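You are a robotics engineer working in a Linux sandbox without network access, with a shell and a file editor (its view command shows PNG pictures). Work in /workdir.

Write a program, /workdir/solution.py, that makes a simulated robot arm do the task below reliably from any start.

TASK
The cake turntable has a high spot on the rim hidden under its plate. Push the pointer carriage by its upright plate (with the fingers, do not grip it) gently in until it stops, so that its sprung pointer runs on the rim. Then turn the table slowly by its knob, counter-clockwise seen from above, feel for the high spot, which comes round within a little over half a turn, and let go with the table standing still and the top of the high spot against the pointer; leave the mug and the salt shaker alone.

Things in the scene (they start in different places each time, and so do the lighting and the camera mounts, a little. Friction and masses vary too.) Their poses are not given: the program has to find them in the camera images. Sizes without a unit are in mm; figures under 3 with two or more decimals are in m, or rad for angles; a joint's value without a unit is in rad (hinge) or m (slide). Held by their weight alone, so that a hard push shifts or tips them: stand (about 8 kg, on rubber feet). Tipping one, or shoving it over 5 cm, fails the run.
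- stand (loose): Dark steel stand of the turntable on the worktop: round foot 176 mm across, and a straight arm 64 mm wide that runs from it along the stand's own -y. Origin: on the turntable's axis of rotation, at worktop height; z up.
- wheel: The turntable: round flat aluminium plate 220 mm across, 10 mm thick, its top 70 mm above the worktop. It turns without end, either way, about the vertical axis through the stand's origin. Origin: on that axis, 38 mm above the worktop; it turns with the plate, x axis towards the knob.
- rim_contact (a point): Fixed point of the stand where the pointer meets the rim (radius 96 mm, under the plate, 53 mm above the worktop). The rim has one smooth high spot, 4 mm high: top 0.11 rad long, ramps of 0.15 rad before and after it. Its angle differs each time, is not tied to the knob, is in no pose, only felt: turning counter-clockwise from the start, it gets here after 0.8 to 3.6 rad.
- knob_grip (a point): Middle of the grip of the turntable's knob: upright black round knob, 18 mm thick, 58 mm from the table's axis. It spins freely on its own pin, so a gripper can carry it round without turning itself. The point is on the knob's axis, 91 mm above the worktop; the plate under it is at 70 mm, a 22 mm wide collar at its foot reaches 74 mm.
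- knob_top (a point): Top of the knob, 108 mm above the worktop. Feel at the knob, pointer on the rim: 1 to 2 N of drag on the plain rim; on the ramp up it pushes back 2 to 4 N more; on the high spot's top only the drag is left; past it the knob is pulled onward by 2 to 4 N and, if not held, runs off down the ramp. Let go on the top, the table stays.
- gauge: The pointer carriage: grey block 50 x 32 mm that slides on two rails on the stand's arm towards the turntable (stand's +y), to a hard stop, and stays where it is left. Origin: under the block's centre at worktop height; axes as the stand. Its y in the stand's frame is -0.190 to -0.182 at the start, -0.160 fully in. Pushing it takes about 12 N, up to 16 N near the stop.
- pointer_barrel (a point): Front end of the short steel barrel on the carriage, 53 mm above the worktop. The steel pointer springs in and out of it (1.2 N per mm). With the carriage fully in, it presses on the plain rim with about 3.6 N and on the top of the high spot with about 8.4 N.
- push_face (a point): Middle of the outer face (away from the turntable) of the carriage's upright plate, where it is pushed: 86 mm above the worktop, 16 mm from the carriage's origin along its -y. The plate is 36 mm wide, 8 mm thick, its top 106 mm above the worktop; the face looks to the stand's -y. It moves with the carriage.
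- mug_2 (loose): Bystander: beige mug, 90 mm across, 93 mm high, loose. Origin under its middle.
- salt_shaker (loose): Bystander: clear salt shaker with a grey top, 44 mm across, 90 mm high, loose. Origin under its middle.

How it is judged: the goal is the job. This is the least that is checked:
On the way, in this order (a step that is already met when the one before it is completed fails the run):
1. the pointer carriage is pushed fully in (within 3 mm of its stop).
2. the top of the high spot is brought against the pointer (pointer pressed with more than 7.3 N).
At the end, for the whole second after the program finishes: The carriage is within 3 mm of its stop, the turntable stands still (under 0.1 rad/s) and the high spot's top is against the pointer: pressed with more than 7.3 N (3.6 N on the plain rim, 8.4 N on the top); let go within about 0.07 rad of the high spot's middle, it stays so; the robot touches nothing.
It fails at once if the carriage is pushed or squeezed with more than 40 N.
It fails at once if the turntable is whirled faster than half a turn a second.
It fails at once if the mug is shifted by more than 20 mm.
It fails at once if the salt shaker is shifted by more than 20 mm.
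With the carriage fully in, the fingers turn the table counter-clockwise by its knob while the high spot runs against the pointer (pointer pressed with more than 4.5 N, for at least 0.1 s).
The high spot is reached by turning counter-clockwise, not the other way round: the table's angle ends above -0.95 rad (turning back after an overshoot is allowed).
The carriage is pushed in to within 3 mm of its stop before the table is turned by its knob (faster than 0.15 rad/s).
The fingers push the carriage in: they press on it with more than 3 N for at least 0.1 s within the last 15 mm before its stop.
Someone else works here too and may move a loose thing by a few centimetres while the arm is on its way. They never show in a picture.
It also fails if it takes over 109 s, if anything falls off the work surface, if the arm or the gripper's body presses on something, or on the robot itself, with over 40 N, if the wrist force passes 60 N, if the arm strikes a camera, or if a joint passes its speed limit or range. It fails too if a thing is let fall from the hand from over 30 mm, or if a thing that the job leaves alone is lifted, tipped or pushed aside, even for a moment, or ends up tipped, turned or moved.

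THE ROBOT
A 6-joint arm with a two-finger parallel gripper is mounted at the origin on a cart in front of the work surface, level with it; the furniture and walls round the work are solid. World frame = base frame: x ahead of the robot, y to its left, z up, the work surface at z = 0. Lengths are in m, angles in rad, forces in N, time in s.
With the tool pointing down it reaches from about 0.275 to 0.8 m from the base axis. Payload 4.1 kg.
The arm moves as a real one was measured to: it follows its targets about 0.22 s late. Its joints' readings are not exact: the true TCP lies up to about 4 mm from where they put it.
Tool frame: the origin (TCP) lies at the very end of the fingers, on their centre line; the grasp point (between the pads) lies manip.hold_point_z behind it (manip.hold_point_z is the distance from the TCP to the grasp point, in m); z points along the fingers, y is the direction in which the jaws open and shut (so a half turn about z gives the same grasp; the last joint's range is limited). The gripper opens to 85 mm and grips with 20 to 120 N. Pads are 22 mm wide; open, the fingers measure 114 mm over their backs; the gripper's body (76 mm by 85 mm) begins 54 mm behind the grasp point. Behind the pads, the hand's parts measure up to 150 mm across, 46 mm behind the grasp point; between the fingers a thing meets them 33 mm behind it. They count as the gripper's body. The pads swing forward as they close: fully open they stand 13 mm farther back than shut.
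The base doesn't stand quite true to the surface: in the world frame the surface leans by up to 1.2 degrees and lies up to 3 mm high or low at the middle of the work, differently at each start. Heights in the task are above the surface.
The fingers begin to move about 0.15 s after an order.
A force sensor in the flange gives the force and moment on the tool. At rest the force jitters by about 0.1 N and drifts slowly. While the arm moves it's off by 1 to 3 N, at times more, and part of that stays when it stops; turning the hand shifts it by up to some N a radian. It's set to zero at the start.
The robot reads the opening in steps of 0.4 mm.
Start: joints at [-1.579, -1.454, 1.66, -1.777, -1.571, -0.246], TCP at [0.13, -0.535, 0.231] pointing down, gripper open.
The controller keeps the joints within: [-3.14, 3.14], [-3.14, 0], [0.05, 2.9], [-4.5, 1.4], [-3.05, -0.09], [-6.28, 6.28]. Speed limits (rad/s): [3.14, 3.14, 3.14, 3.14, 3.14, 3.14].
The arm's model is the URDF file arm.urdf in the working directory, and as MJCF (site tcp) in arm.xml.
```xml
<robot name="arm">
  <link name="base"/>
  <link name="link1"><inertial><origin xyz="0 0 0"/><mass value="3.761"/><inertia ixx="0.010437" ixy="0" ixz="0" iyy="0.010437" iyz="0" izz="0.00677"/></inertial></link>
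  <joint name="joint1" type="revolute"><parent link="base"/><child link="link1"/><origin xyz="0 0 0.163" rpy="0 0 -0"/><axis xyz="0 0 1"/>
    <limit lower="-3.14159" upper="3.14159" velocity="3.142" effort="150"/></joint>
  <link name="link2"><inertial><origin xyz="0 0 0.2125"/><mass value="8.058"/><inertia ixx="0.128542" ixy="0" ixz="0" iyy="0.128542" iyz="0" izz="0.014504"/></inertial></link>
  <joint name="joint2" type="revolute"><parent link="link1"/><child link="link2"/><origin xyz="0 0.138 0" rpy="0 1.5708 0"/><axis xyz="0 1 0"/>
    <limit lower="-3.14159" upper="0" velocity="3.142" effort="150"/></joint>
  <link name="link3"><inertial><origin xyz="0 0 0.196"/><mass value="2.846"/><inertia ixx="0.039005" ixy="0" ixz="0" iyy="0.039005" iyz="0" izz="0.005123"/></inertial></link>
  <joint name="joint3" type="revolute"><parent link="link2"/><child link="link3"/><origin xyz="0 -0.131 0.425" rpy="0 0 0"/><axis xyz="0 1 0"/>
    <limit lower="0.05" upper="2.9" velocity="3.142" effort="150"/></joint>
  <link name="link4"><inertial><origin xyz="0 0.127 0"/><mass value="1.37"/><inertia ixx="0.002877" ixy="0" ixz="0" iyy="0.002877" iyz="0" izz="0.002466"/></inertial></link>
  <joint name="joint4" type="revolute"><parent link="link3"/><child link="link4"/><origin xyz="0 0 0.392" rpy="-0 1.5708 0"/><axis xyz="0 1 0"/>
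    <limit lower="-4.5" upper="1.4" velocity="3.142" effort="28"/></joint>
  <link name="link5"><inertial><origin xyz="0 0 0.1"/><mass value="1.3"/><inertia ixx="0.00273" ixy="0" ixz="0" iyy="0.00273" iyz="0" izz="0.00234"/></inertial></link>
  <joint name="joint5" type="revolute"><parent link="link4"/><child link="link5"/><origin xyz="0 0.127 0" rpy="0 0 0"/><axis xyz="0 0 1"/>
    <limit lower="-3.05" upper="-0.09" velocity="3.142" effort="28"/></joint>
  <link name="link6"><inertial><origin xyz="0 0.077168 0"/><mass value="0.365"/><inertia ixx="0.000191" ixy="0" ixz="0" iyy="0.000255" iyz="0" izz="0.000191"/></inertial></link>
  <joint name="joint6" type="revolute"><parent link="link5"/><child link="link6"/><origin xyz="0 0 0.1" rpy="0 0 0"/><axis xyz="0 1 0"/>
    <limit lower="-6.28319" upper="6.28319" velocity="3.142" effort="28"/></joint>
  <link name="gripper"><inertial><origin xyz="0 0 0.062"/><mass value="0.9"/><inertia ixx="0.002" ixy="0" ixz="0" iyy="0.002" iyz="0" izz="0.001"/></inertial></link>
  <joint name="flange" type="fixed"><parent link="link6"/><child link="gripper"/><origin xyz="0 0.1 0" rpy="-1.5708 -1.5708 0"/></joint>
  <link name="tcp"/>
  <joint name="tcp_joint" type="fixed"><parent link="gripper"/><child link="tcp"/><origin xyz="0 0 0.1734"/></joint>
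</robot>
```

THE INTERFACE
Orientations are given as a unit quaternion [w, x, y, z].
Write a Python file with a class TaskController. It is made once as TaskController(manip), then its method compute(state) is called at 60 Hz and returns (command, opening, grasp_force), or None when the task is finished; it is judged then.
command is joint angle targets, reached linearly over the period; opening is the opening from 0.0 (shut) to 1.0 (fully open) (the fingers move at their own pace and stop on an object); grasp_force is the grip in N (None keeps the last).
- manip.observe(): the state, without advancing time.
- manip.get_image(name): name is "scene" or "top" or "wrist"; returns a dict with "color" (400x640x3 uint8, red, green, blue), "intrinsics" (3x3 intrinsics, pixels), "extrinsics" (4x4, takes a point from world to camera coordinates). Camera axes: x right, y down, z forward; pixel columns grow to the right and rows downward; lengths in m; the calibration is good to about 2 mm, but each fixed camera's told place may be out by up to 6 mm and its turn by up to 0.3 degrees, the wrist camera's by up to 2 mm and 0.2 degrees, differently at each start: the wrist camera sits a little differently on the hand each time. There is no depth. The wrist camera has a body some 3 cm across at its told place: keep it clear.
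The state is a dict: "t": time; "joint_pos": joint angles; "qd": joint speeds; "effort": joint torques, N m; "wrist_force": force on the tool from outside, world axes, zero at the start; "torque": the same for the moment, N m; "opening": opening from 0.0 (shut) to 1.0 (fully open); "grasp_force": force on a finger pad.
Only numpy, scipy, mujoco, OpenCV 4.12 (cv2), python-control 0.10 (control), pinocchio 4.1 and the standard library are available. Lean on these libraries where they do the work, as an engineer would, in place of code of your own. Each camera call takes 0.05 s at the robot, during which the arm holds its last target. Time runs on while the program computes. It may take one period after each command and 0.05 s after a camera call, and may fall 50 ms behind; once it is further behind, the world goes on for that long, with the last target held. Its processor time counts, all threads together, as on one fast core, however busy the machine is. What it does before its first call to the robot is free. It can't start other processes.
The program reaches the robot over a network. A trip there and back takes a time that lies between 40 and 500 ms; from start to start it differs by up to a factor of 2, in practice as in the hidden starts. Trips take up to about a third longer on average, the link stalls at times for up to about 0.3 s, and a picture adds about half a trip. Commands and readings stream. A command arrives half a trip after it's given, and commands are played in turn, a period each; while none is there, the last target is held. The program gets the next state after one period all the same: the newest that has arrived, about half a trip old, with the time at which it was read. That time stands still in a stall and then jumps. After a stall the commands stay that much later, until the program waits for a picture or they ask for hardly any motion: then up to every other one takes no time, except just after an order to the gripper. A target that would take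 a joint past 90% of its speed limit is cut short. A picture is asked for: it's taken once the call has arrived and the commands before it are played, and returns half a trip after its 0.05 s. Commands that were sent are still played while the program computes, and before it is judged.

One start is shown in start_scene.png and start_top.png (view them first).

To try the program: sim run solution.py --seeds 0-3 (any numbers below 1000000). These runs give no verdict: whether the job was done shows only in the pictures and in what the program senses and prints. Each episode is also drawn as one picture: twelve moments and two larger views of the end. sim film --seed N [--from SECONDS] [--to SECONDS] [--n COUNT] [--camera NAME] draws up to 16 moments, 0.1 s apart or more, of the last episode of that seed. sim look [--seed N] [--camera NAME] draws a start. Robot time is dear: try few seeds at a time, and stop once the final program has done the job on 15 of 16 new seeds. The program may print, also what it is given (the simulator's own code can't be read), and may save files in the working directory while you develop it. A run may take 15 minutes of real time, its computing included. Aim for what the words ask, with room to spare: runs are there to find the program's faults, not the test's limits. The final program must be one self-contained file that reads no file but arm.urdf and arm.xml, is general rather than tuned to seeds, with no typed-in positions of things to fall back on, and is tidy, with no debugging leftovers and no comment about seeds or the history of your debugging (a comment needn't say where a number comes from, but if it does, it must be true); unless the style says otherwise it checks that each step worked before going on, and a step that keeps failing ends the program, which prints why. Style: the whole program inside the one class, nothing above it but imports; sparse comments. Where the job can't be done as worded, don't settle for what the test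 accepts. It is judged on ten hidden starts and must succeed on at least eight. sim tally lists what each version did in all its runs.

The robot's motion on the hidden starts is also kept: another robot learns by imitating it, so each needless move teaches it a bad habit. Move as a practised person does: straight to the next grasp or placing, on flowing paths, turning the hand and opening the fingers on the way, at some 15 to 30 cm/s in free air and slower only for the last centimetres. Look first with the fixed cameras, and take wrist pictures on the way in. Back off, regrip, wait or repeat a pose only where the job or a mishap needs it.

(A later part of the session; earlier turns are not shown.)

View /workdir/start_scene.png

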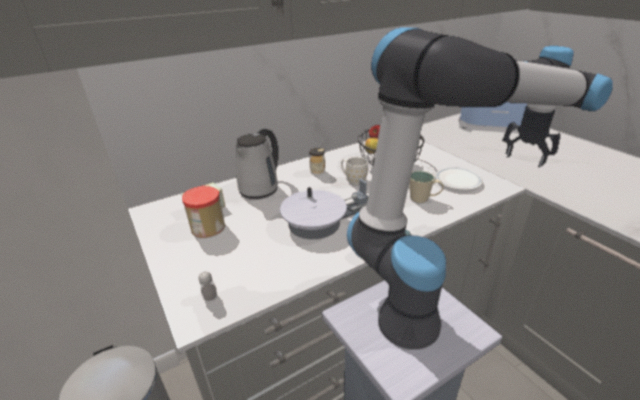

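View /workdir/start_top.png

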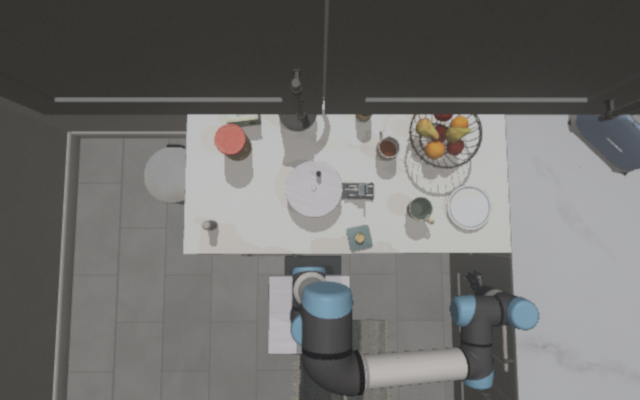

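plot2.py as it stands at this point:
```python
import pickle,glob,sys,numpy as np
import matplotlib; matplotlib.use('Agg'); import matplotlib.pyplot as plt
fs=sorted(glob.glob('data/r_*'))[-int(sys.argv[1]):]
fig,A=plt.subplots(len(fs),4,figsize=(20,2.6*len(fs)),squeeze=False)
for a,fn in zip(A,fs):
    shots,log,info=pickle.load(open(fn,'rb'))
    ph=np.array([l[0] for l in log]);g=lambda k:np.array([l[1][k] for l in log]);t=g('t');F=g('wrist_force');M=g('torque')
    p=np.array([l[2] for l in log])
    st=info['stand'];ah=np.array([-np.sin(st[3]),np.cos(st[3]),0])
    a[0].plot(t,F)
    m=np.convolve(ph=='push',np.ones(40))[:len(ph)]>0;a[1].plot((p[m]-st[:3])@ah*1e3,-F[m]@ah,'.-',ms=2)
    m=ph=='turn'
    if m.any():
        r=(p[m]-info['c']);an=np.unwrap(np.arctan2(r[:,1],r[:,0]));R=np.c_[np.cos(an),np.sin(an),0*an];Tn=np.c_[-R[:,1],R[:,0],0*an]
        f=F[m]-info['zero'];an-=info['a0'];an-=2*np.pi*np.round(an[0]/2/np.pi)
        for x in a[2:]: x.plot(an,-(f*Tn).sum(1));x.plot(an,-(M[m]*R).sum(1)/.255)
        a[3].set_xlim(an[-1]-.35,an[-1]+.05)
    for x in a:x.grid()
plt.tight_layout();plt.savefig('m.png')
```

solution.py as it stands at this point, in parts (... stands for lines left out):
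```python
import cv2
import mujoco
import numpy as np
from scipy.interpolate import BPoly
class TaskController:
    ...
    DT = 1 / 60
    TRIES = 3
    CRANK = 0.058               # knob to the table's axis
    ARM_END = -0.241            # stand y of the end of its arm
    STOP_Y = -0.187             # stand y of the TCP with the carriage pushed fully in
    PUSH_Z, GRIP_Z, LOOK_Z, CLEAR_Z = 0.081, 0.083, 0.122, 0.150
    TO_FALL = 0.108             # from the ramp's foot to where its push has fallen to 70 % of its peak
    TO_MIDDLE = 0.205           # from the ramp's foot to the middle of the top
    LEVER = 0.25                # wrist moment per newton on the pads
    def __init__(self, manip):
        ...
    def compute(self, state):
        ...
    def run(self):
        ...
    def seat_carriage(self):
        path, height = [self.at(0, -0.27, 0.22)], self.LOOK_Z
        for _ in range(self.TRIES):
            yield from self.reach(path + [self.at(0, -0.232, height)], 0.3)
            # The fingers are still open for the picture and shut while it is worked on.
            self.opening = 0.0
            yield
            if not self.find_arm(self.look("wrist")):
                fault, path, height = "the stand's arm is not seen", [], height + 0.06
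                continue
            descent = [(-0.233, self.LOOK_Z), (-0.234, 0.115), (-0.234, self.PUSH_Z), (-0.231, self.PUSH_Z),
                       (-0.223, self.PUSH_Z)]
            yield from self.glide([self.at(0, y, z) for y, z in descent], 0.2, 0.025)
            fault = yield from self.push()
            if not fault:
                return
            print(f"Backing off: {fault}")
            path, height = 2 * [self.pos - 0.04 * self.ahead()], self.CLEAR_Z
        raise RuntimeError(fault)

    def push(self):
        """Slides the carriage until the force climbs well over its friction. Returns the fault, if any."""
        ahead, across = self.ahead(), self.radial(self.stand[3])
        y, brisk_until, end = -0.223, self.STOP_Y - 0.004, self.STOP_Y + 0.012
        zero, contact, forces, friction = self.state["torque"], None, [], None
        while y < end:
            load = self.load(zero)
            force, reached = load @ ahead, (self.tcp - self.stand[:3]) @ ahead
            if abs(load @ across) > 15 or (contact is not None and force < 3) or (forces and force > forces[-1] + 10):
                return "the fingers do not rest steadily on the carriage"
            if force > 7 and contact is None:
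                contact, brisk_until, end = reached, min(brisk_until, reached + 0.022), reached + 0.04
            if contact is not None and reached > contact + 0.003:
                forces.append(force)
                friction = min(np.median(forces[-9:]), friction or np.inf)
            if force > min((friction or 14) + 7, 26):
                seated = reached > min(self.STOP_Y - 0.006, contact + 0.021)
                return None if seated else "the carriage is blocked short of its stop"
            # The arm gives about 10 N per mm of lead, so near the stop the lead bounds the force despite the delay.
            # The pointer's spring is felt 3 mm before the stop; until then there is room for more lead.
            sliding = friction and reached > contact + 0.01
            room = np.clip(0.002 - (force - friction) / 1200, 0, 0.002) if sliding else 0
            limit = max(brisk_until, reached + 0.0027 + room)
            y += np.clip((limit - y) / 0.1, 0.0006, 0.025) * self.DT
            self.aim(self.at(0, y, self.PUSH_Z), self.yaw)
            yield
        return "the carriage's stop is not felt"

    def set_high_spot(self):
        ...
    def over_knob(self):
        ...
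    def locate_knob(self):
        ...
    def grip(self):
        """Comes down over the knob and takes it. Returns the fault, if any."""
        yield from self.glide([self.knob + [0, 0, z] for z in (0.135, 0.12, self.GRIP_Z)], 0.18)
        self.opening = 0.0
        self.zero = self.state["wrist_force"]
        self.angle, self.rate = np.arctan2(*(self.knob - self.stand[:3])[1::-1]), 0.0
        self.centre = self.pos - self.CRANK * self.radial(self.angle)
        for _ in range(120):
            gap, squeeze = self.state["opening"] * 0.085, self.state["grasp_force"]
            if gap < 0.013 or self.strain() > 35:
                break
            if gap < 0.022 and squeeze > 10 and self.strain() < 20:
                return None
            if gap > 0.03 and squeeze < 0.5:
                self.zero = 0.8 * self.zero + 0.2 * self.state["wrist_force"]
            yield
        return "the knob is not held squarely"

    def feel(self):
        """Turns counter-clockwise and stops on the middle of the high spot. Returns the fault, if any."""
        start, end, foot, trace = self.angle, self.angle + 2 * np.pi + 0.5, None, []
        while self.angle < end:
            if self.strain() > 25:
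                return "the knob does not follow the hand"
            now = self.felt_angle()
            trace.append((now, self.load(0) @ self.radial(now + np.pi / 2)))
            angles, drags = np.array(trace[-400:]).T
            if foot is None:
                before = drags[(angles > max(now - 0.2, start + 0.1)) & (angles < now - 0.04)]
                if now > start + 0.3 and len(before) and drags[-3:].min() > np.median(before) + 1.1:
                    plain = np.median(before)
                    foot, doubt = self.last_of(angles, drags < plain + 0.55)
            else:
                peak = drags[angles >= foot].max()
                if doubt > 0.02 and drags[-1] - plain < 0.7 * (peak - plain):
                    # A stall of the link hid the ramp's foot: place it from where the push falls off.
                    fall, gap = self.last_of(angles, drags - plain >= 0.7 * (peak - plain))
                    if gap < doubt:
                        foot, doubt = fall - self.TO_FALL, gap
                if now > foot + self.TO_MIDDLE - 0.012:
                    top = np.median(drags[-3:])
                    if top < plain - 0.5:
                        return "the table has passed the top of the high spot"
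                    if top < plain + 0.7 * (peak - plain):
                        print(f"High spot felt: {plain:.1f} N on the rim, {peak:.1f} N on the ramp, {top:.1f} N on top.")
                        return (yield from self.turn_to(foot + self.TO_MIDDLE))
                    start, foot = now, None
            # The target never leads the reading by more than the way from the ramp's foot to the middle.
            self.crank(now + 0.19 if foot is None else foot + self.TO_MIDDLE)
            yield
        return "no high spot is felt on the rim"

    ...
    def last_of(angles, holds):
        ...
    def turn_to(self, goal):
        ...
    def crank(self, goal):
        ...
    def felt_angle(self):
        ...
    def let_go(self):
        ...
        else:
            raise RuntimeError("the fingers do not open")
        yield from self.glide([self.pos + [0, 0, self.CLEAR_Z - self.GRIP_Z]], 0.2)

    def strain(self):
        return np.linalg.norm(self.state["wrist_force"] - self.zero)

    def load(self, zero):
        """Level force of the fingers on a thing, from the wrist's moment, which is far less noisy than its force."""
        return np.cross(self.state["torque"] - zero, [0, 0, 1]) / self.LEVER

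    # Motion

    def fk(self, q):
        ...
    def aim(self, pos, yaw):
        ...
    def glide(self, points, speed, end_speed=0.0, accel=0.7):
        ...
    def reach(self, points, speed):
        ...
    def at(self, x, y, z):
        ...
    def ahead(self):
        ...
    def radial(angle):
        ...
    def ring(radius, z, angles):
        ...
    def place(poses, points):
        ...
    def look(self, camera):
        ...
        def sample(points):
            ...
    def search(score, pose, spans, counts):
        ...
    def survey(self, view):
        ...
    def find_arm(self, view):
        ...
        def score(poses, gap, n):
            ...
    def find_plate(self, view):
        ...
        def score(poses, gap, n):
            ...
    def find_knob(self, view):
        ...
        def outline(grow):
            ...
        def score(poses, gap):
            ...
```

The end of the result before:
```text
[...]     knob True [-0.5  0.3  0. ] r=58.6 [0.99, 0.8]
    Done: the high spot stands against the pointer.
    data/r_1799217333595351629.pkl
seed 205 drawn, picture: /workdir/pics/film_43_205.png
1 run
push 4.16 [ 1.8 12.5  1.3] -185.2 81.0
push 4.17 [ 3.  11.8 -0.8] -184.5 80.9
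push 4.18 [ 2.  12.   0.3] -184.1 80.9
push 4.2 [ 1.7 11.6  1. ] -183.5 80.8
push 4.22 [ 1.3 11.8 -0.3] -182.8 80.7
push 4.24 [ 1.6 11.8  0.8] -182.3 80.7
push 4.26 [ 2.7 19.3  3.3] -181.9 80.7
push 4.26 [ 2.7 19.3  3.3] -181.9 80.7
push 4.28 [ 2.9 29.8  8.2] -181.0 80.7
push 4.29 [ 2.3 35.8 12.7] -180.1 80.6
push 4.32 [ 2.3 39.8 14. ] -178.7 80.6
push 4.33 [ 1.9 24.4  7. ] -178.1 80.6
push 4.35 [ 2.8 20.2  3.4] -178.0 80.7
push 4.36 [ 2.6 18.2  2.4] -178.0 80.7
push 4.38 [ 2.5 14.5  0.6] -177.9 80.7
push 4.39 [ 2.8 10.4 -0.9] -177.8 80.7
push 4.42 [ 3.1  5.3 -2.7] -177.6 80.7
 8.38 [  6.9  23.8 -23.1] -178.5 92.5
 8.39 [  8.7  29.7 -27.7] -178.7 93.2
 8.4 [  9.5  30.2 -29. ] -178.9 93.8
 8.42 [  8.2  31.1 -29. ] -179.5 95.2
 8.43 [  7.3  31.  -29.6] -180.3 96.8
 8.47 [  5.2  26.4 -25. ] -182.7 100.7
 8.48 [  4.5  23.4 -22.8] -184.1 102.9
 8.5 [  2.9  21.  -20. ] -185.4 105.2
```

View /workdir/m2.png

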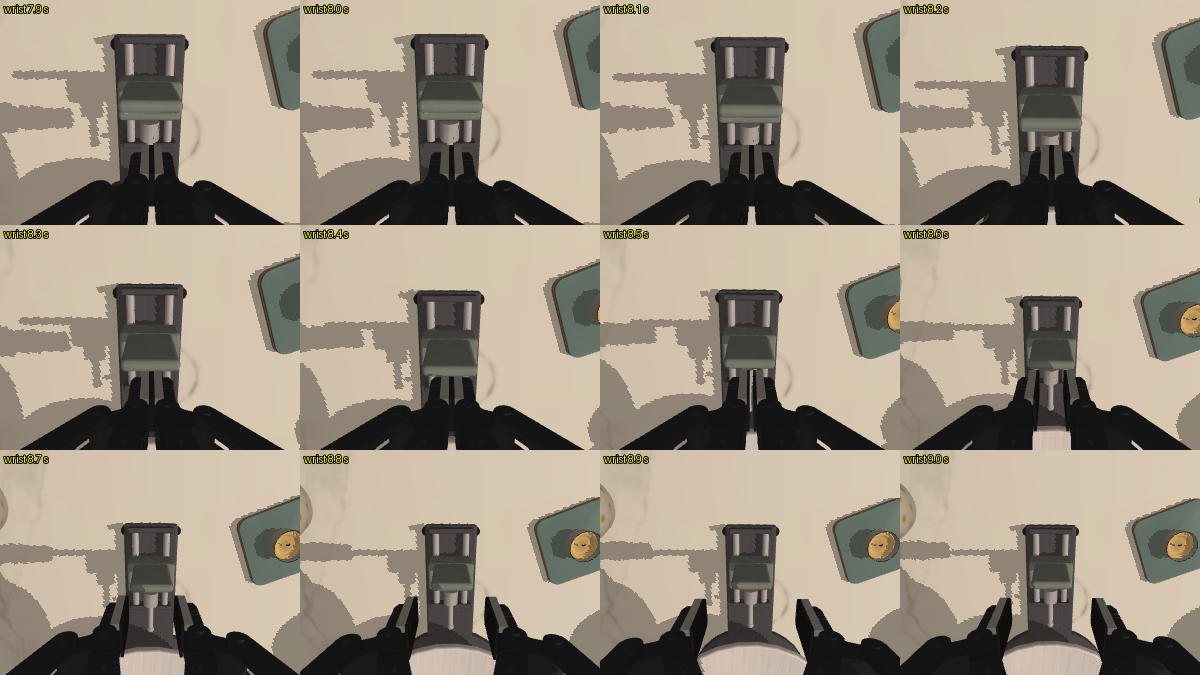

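```bash
cd /workdir; python - <<'E'
s=open('solution.py').read()
s=s.replace('''            path, height = 2 * [self.pos - 0.04 * self.ahead()], self.CLEAR_Z
''','''            # If the stand was moved, the upright plate may be on any side: give way to it, then rise straight up.
            load = self.load(self.zero_moment)
            free = self.tcp - 0.008 * load / max(np.linalg.norm(load), 5)
            path, height = 2 * [free] + 3 * [free + [0, 0, self.CLEAR_Z - self.PUSH_Z]], self.CLEAR_Z
''')
s=s.replace('''        zero, contact, forces, friction = self.state["torque"], None, [], None
''','''        self.zero_moment, contact, forces, friction = self.state["torque"], None, [], None
''')
s=s.replace("            load = self.load(zero)\n","            load = self.load()\n").replace("self.load(self.zero_moment)","self.load()").replace("self.load(0)","self.load()")
s=s.replace("def load(self, zero):","def load(self):").replace('self.state["torque"] - zero,','self.state["torque"] - self.zero_moment,')
s=s.replace('''            if abs(load @ across) > 15 or (contact is not None and force < 3) or (forces and force > forces[-1] + 10):
''','''            jolted = abs(load @ across) > 15 or force < -7 or (forces and force > forces[-1] + 10)
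            if jolted or (contact is not None and force < 3):
''')
import re
s=re.sub(r'self\.zero\b','self.zero_force',s)
s=s.replace("        self.zero_force = None\n","        self.zero_force = self.zero_moment = None\n")
open('solution.py','w').write(s)
w=open('wrap.txt').read().replace('s.zero','s.zero_force'); open('wrap.txt','w').write(w)
E
cat solution.py wrap.txt > dev.py; sim run dev.py --seeds 205-205 | grep -v drawn;  sim run dev.py --seeds 210-211 | grep -v drawn; python plot2.py 3
```

View /workdir/m.png

```text
seed 205: ran (25.94 s)
  peaks (forces smoothed over 0.04 s; joint_speed as a share of its limit): {'wrist_N': 34.01, 'joint_speed': 0.32}; upsets: ['stand was moved 21 mm at 4.1 s']
  printed:
    arm True t=2.4 [ 0.5001  0.0108  0.     -0.1766] shift [-5.2 -5.7  0.  25. ] r=58.0 [0.88, 0.9, 0.81]
    push the fingers do not rest steadily on the carriage stop -213.8 took 0.7
    Backing off: the fingers do not rest steadily on the carriage
    arm True t=5.0 [ 0.4988 -0.0104  0.     -0.1816] shift [ -1.3 -21.2   0.   -5. ] r=58.0 [0.88, 0.91, 0.81]
    push None stop -184.4 took 3.3
    plate True t=10.8 [ 0.4993 -0.0109  0.0027 -0.1816] shift [ 0.5 -0.5  2.7  0. ] r=58.0 [0.52, 0.53, 0.49]
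    knob True [0.5 3.7 0. ] r=57.4 [0.98, 0.82]
    High spot felt: 2.8 N on the rim, 7.6 N on the ramp, 4.2 N on top.
    feel None turned 2.919 centre [ 0.3  0.4 -1. ]
    knob True [-0.2  0.5  0. ] r=58.5 [0.99, 0.81]
    Done: the high spot stands against the pointer.
    data/r_1799217423676019355.pkl
1 run
seed 210: ran (27.47 s)
  peaks (forces smoothed over 0.04 s; joint_speed as a share of its limit): {'wrist_N': 27.12, 'joint_speed': 0.25}; upsets: ['stand was moved 23 mm at 4.9 s']
  printed:
    arm True t=2.7 [0.493  0.0767 0.     0.0784] shift [-5.3  4.8  0.  40. ] r=58.0 [0.92, 0.91, 0.81]
    push the fingers do not rest steadily on the carriage stop -208.4 took 1.1
    Backing off: the fingers do not rest steadily on the carriage
    arm True t=5.7 [0.4687 0.0647 0.     0.0834] shift [-24.3 -12.1   0.    5. ] r=58.0 [0.86, 0.8, 0.66]
    push None stop -185.4 took 4.4
    plate True t=12.6 [ 0.4742  0.0657 -0.0007  0.0834] shift [ 5.5  1.  -0.7  0. ] r=58.0 [0.54, 0.57, 0.49]
    knob True [1.8 5.  0. ] r=57.4 [0.99, 0.82]
    High spot felt: 2.4 N on the rim, 7.5 N on the ramp, 4.0 N on top.
    feel None turned 2.554 centre [ 3.2  1.9 -0.6]
    knob True [1.3 1.3 0. ] r=58.4 [0.99, 0.88]
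    Done: the high spot stands against the pointer.
    data/r_1799217500937402091.pkl
seed 211: ran (24.22 s)
  peaks (forces smoothed over 0.04 s; joint_speed as a share of its limit): {'wrist_N': 23.42, 'joint_speed': 0.23}; upsets: ['stand was moved 22 mm at 5.2 s']
  printed:
    arm True t=2.6 [0.4876 0.0314 0.     0.0884] shift [  3.   -0.8   0.  -10. ] r=58.0 [0.88, 0.89, 0.75]
    push the fingers do not rest steadily on the carriage stop -196.3 took 1.5
    Backing off: the fingers do not rest steadily on the carriage
    arm True t=6.1 [0.5113 0.0403 0.     0.0684] shift [ 23.7   8.9   0.  -20. ] r=58.0 [0.85, 0.83, 0.7]
    push None stop -184.8 took 5.2
    plate True t=13.8 [0.5088 0.0403 0.0017 0.0684] shift [-2.5  0.   1.7  0. ] r=58.0 [0.51, 0.58, 0.51]
    knob True [0.5 5.  0. ] r=57.9 [0.93, 0.66]
    High spot felt: 2.4 N on the rim, 7.5 N on the ramp, 3.9 N on top.
    feel None turned 1.486 centre [0.4 0.2 0.3]
    knob True [0.5 0.  0. ] r=58.1 [0.96, 0.75]
    Done: the high spot stands against the pointer.
    data/r_1799217489652266460.pkl
2 run
```

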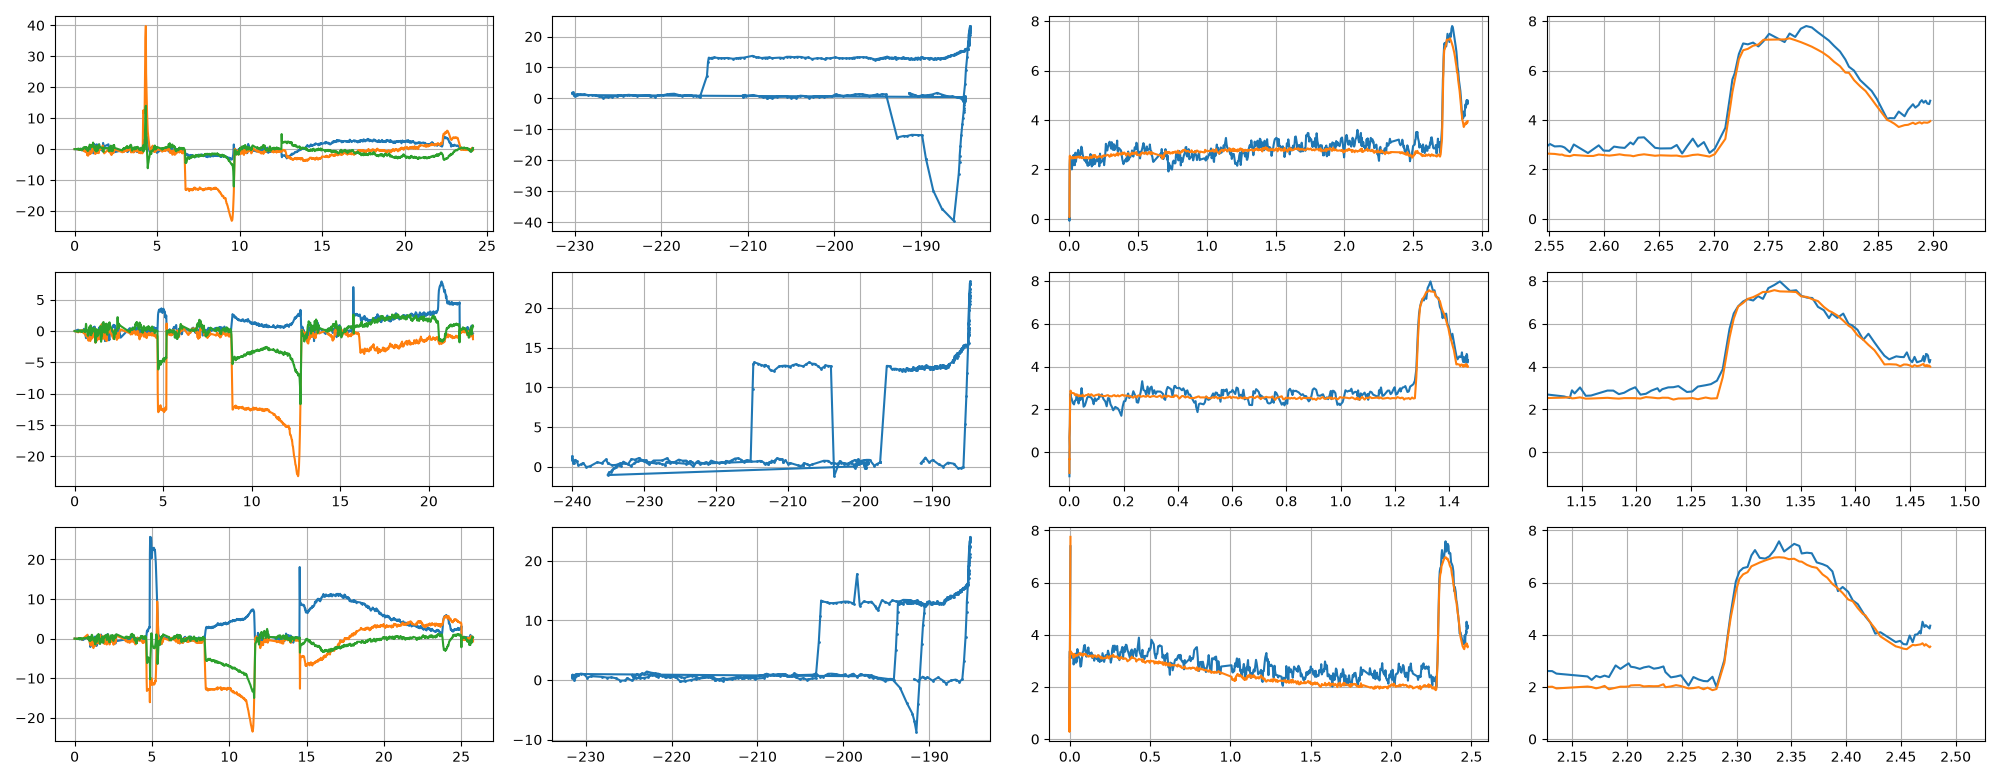

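```bash
cd /workdir; sim run solution.py --seeds 300-307 | grep -v -e drawn -e printed:
```

```text
seed 300: ran (17.66 s)
  peaks (forces smoothed over 0.04 s; joint_speed as a share of its limit): {'wrist_N': 23.12, 'joint_speed': 0.3}; upsets: ['stand was moved 15 mm at 4.1 s']
    High spot felt: 2.2 N on the rim, 7.2 N on the ramp, 3.7 N on top.
    Done: the high spot stands against the pointer.
seed 301: ran (20.73 s)
  peaks (forces smoothed over 0.04 s; joint_speed as a share of its limit): {'wrist_N': 22.18, 'joint_speed': 0.19}; upsets: ['stand was moved 23 mm at 4.8 s']
    High spot felt: 2.2 N on the rim, 7.3 N on the ramp, 3.9 N on top.
    Done: the high spot stands against the pointer.
seed 302: ran (32.48 s)
  peaks (forces smoothed over 0.04 s; joint_speed as a share of its limit): {'wrist_N': 26.2, 'joint_speed': 0.24}; upsets: ['stand was moved 35 mm at 3.3 s']
    Backing off: the carriage's stop is not felt
    High spot felt: 2.7 N on the rim, 7.4 N on the ramp, 3.8 N on top.
    Done: the high spot stands against the pointer.
seed 303: ran (21.92 s)
  peaks (forces smoothed over 0.04 s; joint_speed as a share of its limit): {'wrist_N': 25.75, 'joint_speed': 0.3}
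    High spot felt: 2.2 N on the rim, 7.1 N on the ramp, 3.6 N on top.
    Done: the high spot stands against the pointer.
seed 304: ran (20.67 s)
  peaks (forces smoothed over 0.04 s; joint_speed as a share of its limit): {'wrist_N': 23.1, 'joint_speed': 0.23}
    High spot felt: 2.4 N on the rim, 7.3 N on the ramp, 3.6 N on top.
    Done: the high spot stands against the pointer.
seed 305: ran (22.71 s)
  peaks (forces smoothed over 0.04 s; joint_speed as a share of its limit): {'wrist_N': 22.86, 'joint_speed': 0.26}; upsets: ['stand was moved 32 mm at 2.6 s']
    High spot felt: 2.3 N on the rim, 7.2 N on the ramp, 3.6 N on top.
    Done: the high spot stands against the pointer.
seed 306: ran (17.3 s)
  peaks (forces smoothed over 0.04 s; joint_speed as a share of its limit): {'wrist_N': 26.64, 'joint_speed': 0.19}; upsets: ['stand was moved 31 mm at 2.7 s']
    High spot felt: 2.6 N on the rim, 7.5 N on the ramp, 4.0 N on top.
    Done: the high spot stands against the pointer.
seed 307: ran (29.06 s)
  peaks (forces smoothed over 0.04 s; joint_speed as a share of its limit): {'wrist_N': 23.11, 'joint_speed': 0.19}
    Backing off: the knob is not held squarely
    High spot felt: 2.3 N on the rim, 7.4 N on the ramp, 4.0 N on top.
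    Done: the high spot stands against the pointer.
8 run
```

```bash
cd /workdir; sim run dev.py --seeds 307-307 | grep -v drawn; python - <<'E'
import pickle,glob,numpy as np,cv2
np.set_printoptions(suppress=True,linewidth=200)
shots,log,info=pickle.load(open(sorted(glob.glob('data/r_*'))[-1],'rb'))
for l in log[::3]:
    s=l[1]
    if 9<s['t']<14 and s['opening']<.5: print(round(s['t'],2),s['wrist_force'].round(1),round(s['opening']*85,1),round(s['grasp_force'],1),(l[2]*1e3).round(1))
cv2.imwrite('m.png',np.hstack([s['color'] for s in shots[2:4]])[...,::-1])
E
```

View /workdir/m.png

```text
seed 307: ran (29.06 s)
  peaks (forces smoothed over 0.04 s; joint_speed as a share of its limit): {'wrist_N': 23.11, 'joint_speed': 0.19}
  printed:
    arm True t=2.9 [0.4904 0.0714 0.     0.2484] shift [ -9.1 -14.8   0.   30. ] r=58.0 [0.93, 0.92, 0.78]
    push None stop -185.0 took 3.3
    plate True t=8.6 [0.4914 0.0719 0.002  0.2484] shift [1.  0.5 2.  0. ] r=58.0 [0.63, 0.61, 0.55]
    knob True [1.2 4.3 0. ] r=58.9 [0.99, 0.7]
    Backing off: the knob is not held squarely
    plate True t=13.0 [0.4909 0.0719 0.002  0.2484] shift [-0.5  0.   0.   0. ] r=58.0 [0.81, 0.75, 0.66]
    knob True [ 1.5 -2.8  0. ] r=59.7 [0.99, 0.76]
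    High spot felt: 2.3 N on the rim, 7.4 N on the ramp, 4.0 N on top.
    feel None turned 3.204 centre [2.5 1.8 2. ]
    knob True [1.5 0.3 0. ] r=56.5 [0.99, 0.79]
    Done: the high spot stands against the pointer.
    data/r_1799217700787987543.pkl
1 run
10.55 [-0.8 -0.2  0.2] 38.7 0.0 [550.3  69.7  85.2]
10.62 [-0.6 -0.3 -0.1] 27.9 0.0 [550.4  69.7  85.1]
10.66 [18.2  4.9  1.6] 21.5 9.1 [550.6  69.8  85.2]
10.72 [21.1 -0.4 -7.8] 16.8 24.0 [551.9  69.4  85.8]
10.78 [20.3 -0.6 -6.4] 16.8 24.1 [551.9  69.4  85.7]
10.8 [20.  -0.6 -6.3] 16.8 24.1 [551.9  69.4  85.7]
10.88 [20.  -0.5 -6.2] 16.8 24.2 [552.   69.4  85.7]
10.92 [20.  -0.7 -6.1] 16.8 24.2 [552.   69.4  85.7]
10.97 [20.  -0.8 -6.1] 16.8 24.2 [552.   69.4  85.7]
11.03 [20.  -0.5 -6.1] 16.8 24.2 [552.   69.4  85.7]
11.07 [20.1 -0.5 -6.1] 16.8 24.2 [552.   69.4  85.7]
11.11 [19.8 -0.7 -5.9] 16.8 24.2 [551.9  69.4  85.7]
11.15 [20.  -0.6 -6. ] 16.8 24.2 [552.   69.4  85.8]
11.22 [20.1 -0.6 -6. ] 16.8 24.2 [552.   69.4  85.7]
11.28 [19.9 -0.7 -6. ] 16.8 24.2 [552.   69.4  85.7]
11.33 [20.  -0.6 -6.2] 16.8 24.2 [551.9  69.4  85.7]
11.38 [20.  -0.6 -5.9] 16.8 24.2 [552.   69.4  85.7]
11.43 [20.  -0.5 -6. ] 16.8 24.2 [552.   69.4  85.7]
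11.47 [19.9 -0.6 -6. ] 16.8 24.2 [551.9  69.4  85.7]
11.53 [19.9 -0.5 -6.2] 16.8 24.2 [551.9  69.4  85.7]
11.57 [19.9 -0.5 -5.9] 16.8 24.2 [552.   69.4  85.7]
11.62 [20.1 -0.6 -6.1] 16.8 24.2 [551.9  69.4  85.7]
11.67 [20.  -0.6 -6.2] 16.8 24.2 [551.9  69.4  85.7]
11.7 [19.8 -0.5 -6.2] 16.8 24.2 [551.9  69.4  85.7]
11.78 [19.9 -0.6 -5.9] 16.8 24.2 [551.9  69.4  85.7]
11.82 [20.  -0.5 -6. ] 16.8 24.2 [552.   69.4  85.7]
11.88 [20.1 -0.9 -6.1] 16.8 24.2 [552.   69.4  85.7]
11.93 [19.9 -0.7 -6. ] 16.8 24.2 [552.   69.4  85.7]
11.97 [20.1 -0.5 -6.3] 16.8 24.2 [552.   69.4  85.7]
12.02 [19.9 -0.7 -6.1] 16.8 24.2 [551.9  69.4  85.7]
12.07 [19.9 -0.7 -6. ] 16.8 24.2 [552.   69.4  85.7]
12.12 [20.  -0.5 -6. ] 16.8 24.2 [552.   69.4  85.8]
12.18 [20.1 -0.5 -6.1] 16.8 24.2 [552.   69.4  85.7]
12.22 [19.3 -0.8 -8.8] 17.6 11.3 [551.9  69.4  85.7]
12.28 [-0.8  0.4 -0.3] 24.0 0.0 [550.8  69.6  85.1]
12.32 [-0.5 -0.1 -0.1] 31.2 0.0 [550.4  69.6  84.9]
12.38 [-0.5 -0.3  0.1] 38.7 0.0 [550.3  69.7  85. ]
```

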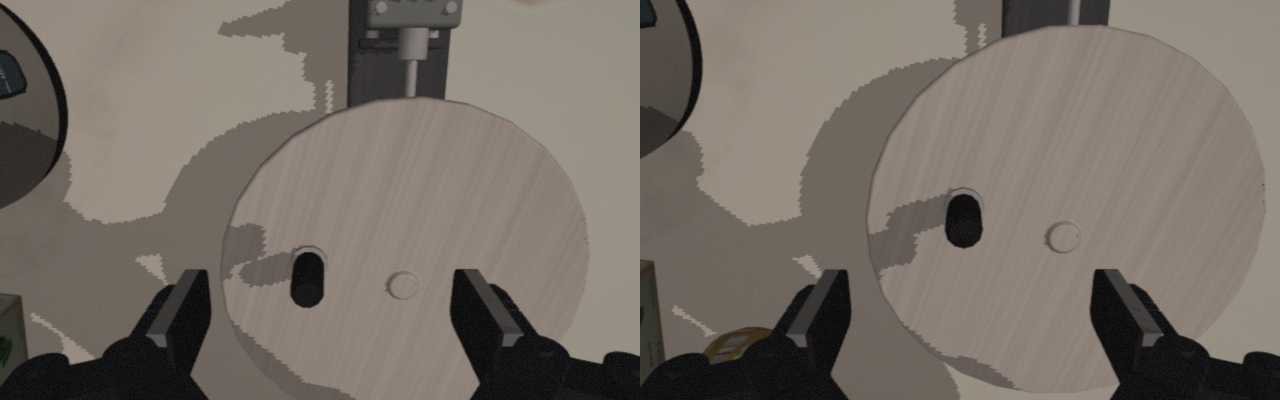

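```bash
cd /workdir; python - <<'E'
s=open('solution.py').read()
a=s.index("        self.centre = self.pos - self.CRANK"); b=s.index('        return "the knob is not held squarely"')
s=s[:a]+'''        held = False
        for _ in range(150):
            gap, squeeze = self.state["opening"] * 0.085, self.state["grasp_force"]
            if gap < 0.013 or (gap > 0.022 and self.strain() > 35):
                break
            if gap > 0.03 and squeeze < 0.5:
                self.zero_force = 0.8 * self.zero_force + 0.2 * self.state["wrist_force"]
            if gap < 0.019 and squeeze > 15 and not held:
                # The closing jaws draw the hand onto the knob: stay there rather than pull against it.
                held = True
                self.aim(self.tcp, self.yaw)
            if held and self.strain() < 20:
                self.centre = self.pos - self.CRANK * self.radial(self.angle)
                return None
            yield
'''+s[b:]
open('solution.py','w').write(s)
E
cat solution.py wrap.txt > dev.py; sim run dev.py --seeds 307-307 | grep -v drawn; sim run dev.py --seeds 3-3 | grep -v drawn; python plot2.py 2
```

View /workdir/m.png

```text
seed 307: ran (25.45 s)
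  peaks (forces smoothed over 0.04 s; joint_speed as a share of its limit): {'wrist_N': 23.11, 'joint_speed': 0.19}
  printed:
    arm True t=2.9 [0.4904 0.0714 0.     0.2484] shift [ -9.1 -14.8   0.   30. ] r=58.0 [0.93, 0.92, 0.78]
    push None stop -185.0 took 3.3
    plate True t=8.6 [0.4914 0.0719 0.002  0.2484] shift [1.  0.5 2.  0. ] r=58.0 [0.63, 0.61, 0.55]
    knob True [1.2 4.3 0. ] r=58.9 [0.99, 0.7]
    High spot felt: 2.3 N on the rim, 7.4 N on the ramp, 4.0 N on top.
    feel None turned 3.160 centre [1.4 1.8 1.2]
    knob True [1.3 0.5 0. ] r=56.8 [0.99, 0.79]
    Done: the high spot stands against the pointer.
    data/r_1799217765598191262.pkl
1 run
seed 3: ran (22.6 s)
  peaks (forces smoothed over 0.04 s; joint_speed as a share of its limit): {'wrist_N': 25.75, 'joint_speed': 0.24}; upsets: ['stand was moved 25 mm at 2.4 s']
  printed:
    arm True t=2.5 [0.4636 0.0334 0.     0.0534] shift [-14.   20.6   0.   15. ] r=58.0 [0.9, 0.88, 0.76]
    push None stop -184.7 took 3.2
    plate True t=8.0 [0.4636 0.0339 0.0007 0.0534] shift [0.  0.5 0.7 0. ] r=58.0 [0.7, 0.64, 0.54]
    knob True [-0.2  4.5  0. ] r=56.1 [0.98, 0.79]
    High spot felt: 3.0 N on the rim, 7.8 N on the ramp, 4.1 N on top.
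    feel None turned 2.724 centre [ 0.7 -0.1 -2.1]
    knob True [-1.2 -0.5  0. ] r=58.6 [0.97, 0.73]
    Done: the high spot stands against the pointer.
    data/r_1799217818484288318.pkl
1 run
```

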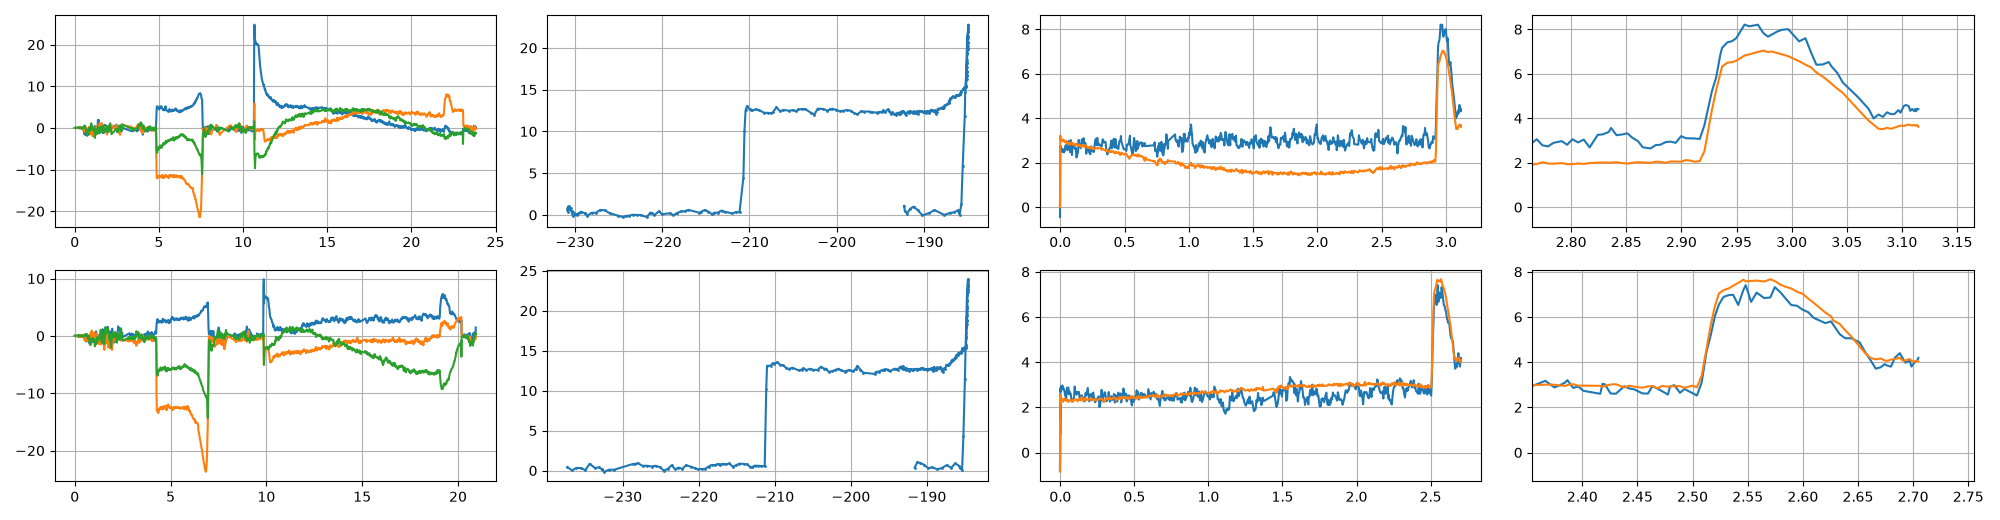

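```bash
cd /workdir; sim run solution.py --seeds 400-407 | grep -v -e drawn -e printed:
```

```text
seed 400: ran (23.18 s)
  peaks (forces smoothed over 0.04 s; joint_speed as a share of its limit): {'wrist_N': 24.35, 'joint_speed': 0.28}
    High spot felt: 2.8 N on the rim, 8.0 N on the ramp, 4.5 N on top.
    Done: the high spot stands against the pointer.
seed 401: ran (23.87 s)
  peaks (forces smoothed over 0.04 s; joint_speed as a share of its limit): {'wrist_N': 28.92, 'joint_speed': 0.19}; upsets: ['stand was moved 19 mm at 5.8 s']
    Backing off: the fingers do not rest steadily on the carriage
    High spot felt: 2.4 N on the rim, 7.4 N on the ramp, 3.9 N on top.
    Done: the high spot stands against the pointer.
seed 402: ran (22.18 s)
  peaks (forces smoothed over 0.04 s; joint_speed as a share of its limit): {'wrist_N': 23.88, 'joint_speed': 0.29}; upsets: ['stand was moved 20 mm at 2.7 s']
    High spot felt: 2.7 N on the rim, 7.6 N on the ramp, 4.1 N on top.
    Done: the high spot stands against the pointer.
seed 403: ran (27.35 s)
  peaks (forces smoothed over 0.04 s; joint_speed as a share of its limit): {'wrist_N': 22.34, 'joint_speed': 0.2}; upsets: ['stand was moved 28 mm at 3.9 s']
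    High spot felt: 1.6 N on the rim, 6.5 N on the ramp, 3.1 N on top.
    Done: the high spot stands against the pointer.
seed 404: ran (24.99 s)
  peaks (forces smoothed over 0.04 s; joint_speed as a share of its limit): {'wrist_N': 33.74, 'joint_speed': 0.25}; upsets: ['stand was moved 27 mm at 4.6 s']
    Backing off: the fingers do not rest steadily on the carriage
    High spot felt: 2.6 N on the rim, 7.5 N on the ramp, 3.9 N on top.
    Done: the high spot stands against the pointer.
seed 405: ran (22.52 s)
  peaks (forces smoothed over 0.04 s; joint_speed as a share of its limit): {'wrist_N': 29.62, 'joint_speed': 0.19}
    High spot felt: 2.5 N on the rim, 7.4 N on the ramp, 3.7 N on top.
    Done: the high spot stands against the pointer.
seed 406: ran (18.68 s)
  peaks (forces smoothed over 0.04 s; joint_speed as a share of its limit): {'wrist_N': 26.24, 'joint_speed': 0.24}
    High spot felt: 2.0 N on the rim, 6.9 N on the ramp, 3.4 N on top.
    Done: the high spot stands against the pointer.
seed 407: ran (23.36 s)
  peaks (forces smoothed over 0.04 s; joint_speed as a share of its limit): {'wrist_N': 28.95, 'joint_speed': 0.26}
    High spot felt: 2.6 N on the rim, 7.5 N on the ramp, 4.0 N on top.
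    Done: the high spot stands against the pointer.
8 run
```

```bash
cd /workdir; sim run solution.py --seeds 408-415 | grep -v -e drawn -e printed:; sim tally solution.py | tail -15; python - <<'E'
import cv2,glob,numpy as np
ims=[cv2.resize(cv2.imread(sorted(glob.glob(f'pics/film_*_{s}.png'))[-1])[780:1000,740:1140],(480,264)) for s in range(400,416)]
cv2.imwrite('m.png',np.vstack([np.hstack(ims[i:i+4]) for i in range(0,16,4)]))
E
```

View /workdir/m.png

```text
seed 408: ran (20.41 s)
  peaks (forces smoothed over 0.04 s; joint_speed as a share of its limit): {'wrist_N': 25.96, 'joint_speed': 0.36}; upsets: ['stand was moved 26 mm at 2.4 s']
    High spot felt: 2.6 N on the rim, 7.6 N on the ramp, 4.0 N on top.
    Done: the high spot stands against the pointer.
seed 409: ran (25.07 s)
  peaks (forces smoothed over 0.04 s; joint_speed as a share of its limit): {'wrist_N': 24.49, 'joint_speed': 0.21}
    High spot felt: 2.5 N on the rim, 7.3 N on the ramp, 3.9 N on top.
    Done: the high spot stands against the pointer.
seed 410: ran (20.57 s)
  peaks (forces smoothed over 0.04 s; joint_speed as a share of its limit): {'wrist_N': 23.63, 'joint_speed': 0.27}
    High spot felt: 2.4 N on the rim, 7.2 N on the ramp, 3.6 N on top.
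    Done: the high spot stands against the pointer.
seed 411: ran (24.74 s)
  peaks (forces smoothed over 0.04 s; joint_speed as a share of its limit): {'wrist_N': 27.25, 'joint_speed': 0.22}; upsets: ['stand was moved 29 mm at 5.3 s']
    Backing off: the fingers do not rest steadily on the carriage
    High spot felt: 2.8 N on the rim, 7.6 N on the ramp, 3.8 N on top.
    Done: the high spot stands against the pointer.
seed 412: ran (18.93 s)
  peaks (forces smoothed over 0.04 s; joint_speed as a share of its limit): {'wrist_N': 23.01, 'joint_speed': 0.32}
    High spot felt: 2.4 N on the rim, 7.2 N on the ramp, 3.6 N on top.
    Done: the high spot stands against the pointer.
seed 413: ran (20.73 s)
  peaks (forces smoothed over 0.04 s; joint_speed as a share of its limit): {'wrist_N': 23.99, 'joint_speed': 0.34}; upsets: ['stand was moved 29 mm at 4.6 s']
    Backing off: the fingers do not rest steadily on the carriage
    High spot felt: 2.6 N on the rim, 7.5 N on the ramp, 3.9 N on top.
    Done: the high spot stands against the pointer.
seed 414: ran (19.12 s)
  peaks (forces smoothed over 0.04 s; joint_speed as a share of its limit): {'wrist_N': 27.63, 'joint_speed': 0.25}
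    High spot felt: 2.8 N on the rim, 7.9 N on the ramp, 4.2 N on top.
    Done: the high spot stands against the pointer.
seed 415: ran (17.98 s)
  peaks (forces smoothed over 0.04 s; joint_speed as a share of its limit): {'wrist_N': 23.86, 'joint_speed': 0.25}
    High spot felt: 3.2 N on the rim, 8.4 N on the ramp, 4.8 N on top.
    Done: the high spot stands against the pointer.
8 run
versions 1-6: 14 runs
version 7, dev.py: 4 runs, on seeds 10-13; peak wrist force 25 N, highest fall 0 mm, largest shift of a thing to be left alone 0 mm
version 8, inj1.py: 1 runs, on seeds 9; peak wrist force 26 N, highest fall 0 mm, largest shift of a thing to be left alone 0 mm
version 9, inj2.py: 1 runs, on seeds 6; peak wrist force 25 N, highest fall 0 mm, largest shift of a thing to be left alone 0 mm
version 10, inj1.py: 1 runs, on seeds 9; peak wrist force 29 N, highest fall 0 mm, largest shift of a thing to be left alone 0 mm
version 11, inj1.py: 1 runs, on seeds 9; peak wrist force 29 N, highest fall 0 mm, largest shift of a thing to be left alone 0 mm
version 12, solution.py: 4 runs, on seeds 100-103; peak wrist force 27 N, highest fall 0 mm, largest shift of a thing to be left alone 0 mm
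version 13, solution.py: 16 runs, on seeds 200-215; peak wrist force 38 N, highest fall 0 mm, largest shift of a thing to be left alone 0 mm
version 14, dev.py: 1 runs, on seeds 205; peak wrist force 38 N, highest fall 0 mm, largest shift of a thing to be left alone 0 mm
version 15, dev.py: 4 runs, on seeds 205,210-211,307; peak wrist force 34 N, highest fall 0 mm, largest shift of a thing to be left alone 0 mm
version 16, solution.py: 8 runs, on seeds 300-307; peak wrist force 27 N, highest fall 0 mm, largest shift of a thing to be left alone 0 mm
version 17, dev.py: 2 runs, on seeds 3,307; peak wrist force 26 N, highest fall 0 mm, largest shift of a thing to be left alone 0 mm
version 18, solution.py as it stands: 16 runs, on seeds 400-415; peak wrist force 34 N, highest fall 0 mm, largest shift of a thing to be left alone 0 mm
```

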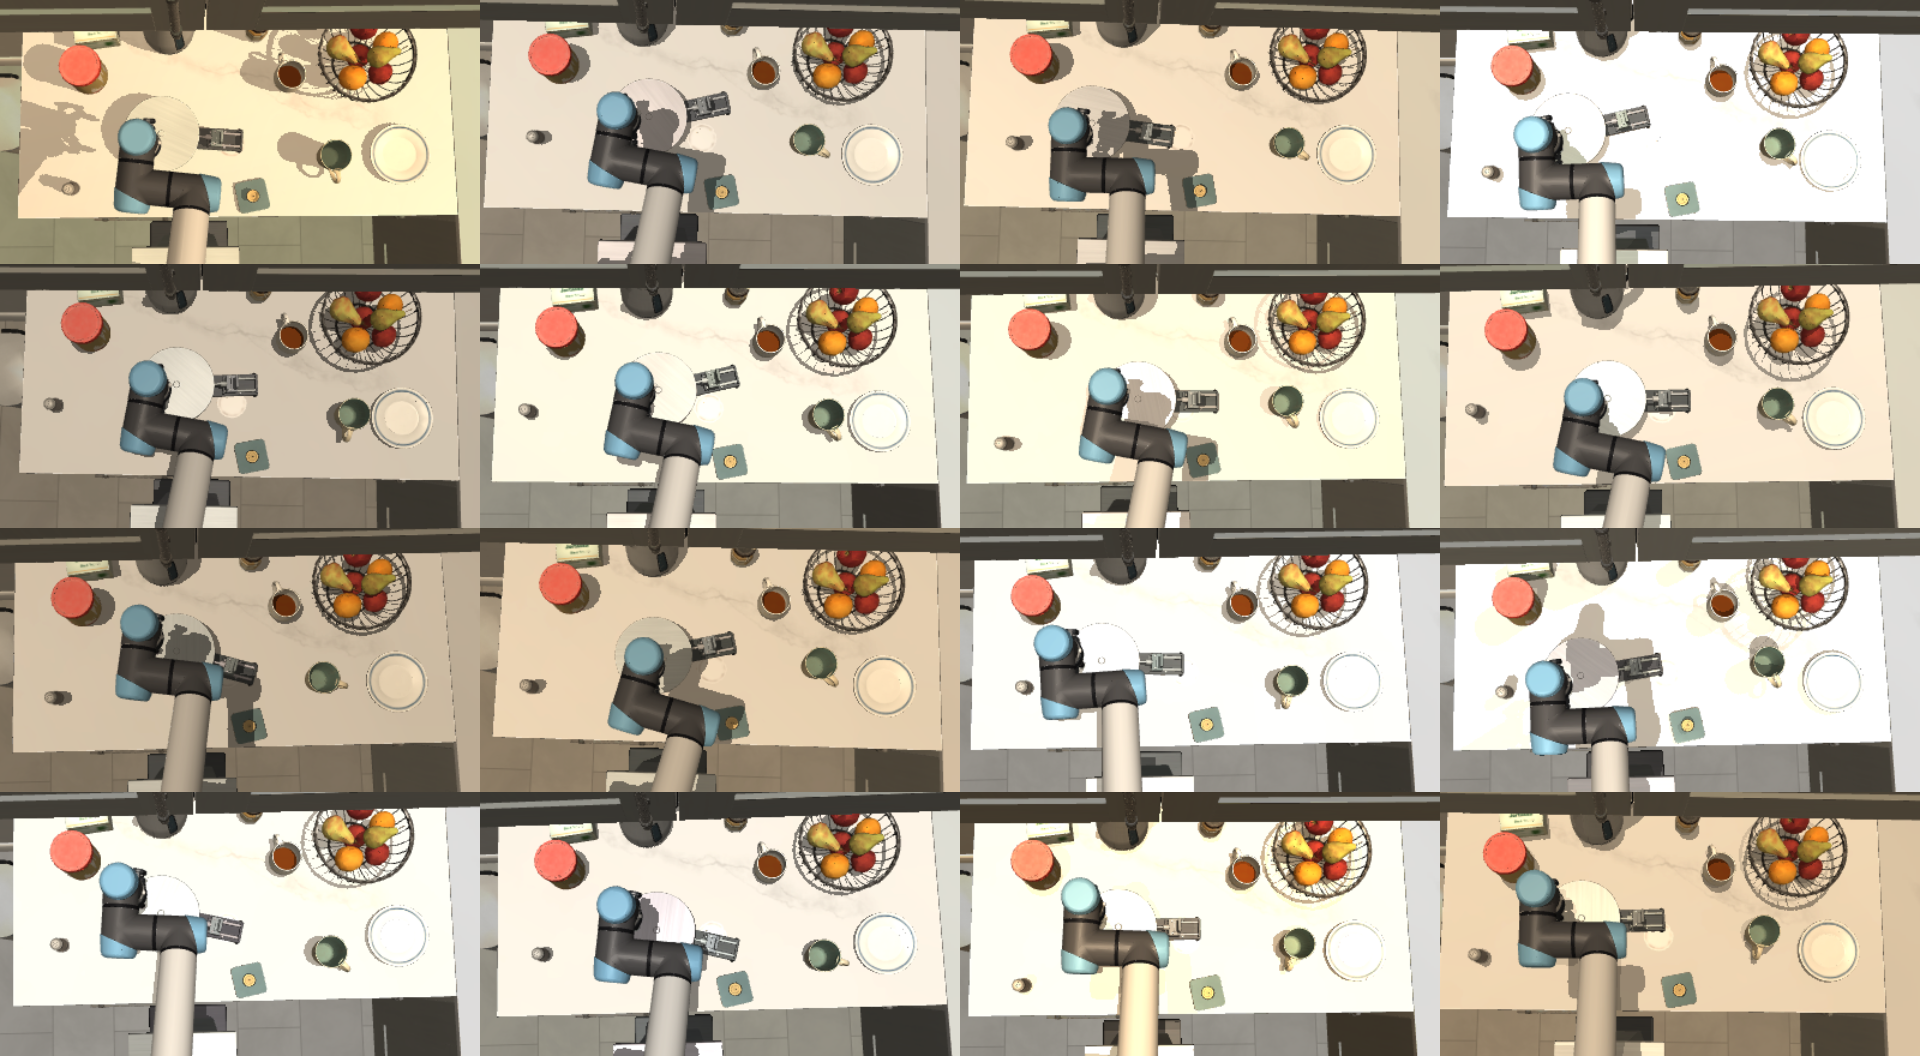

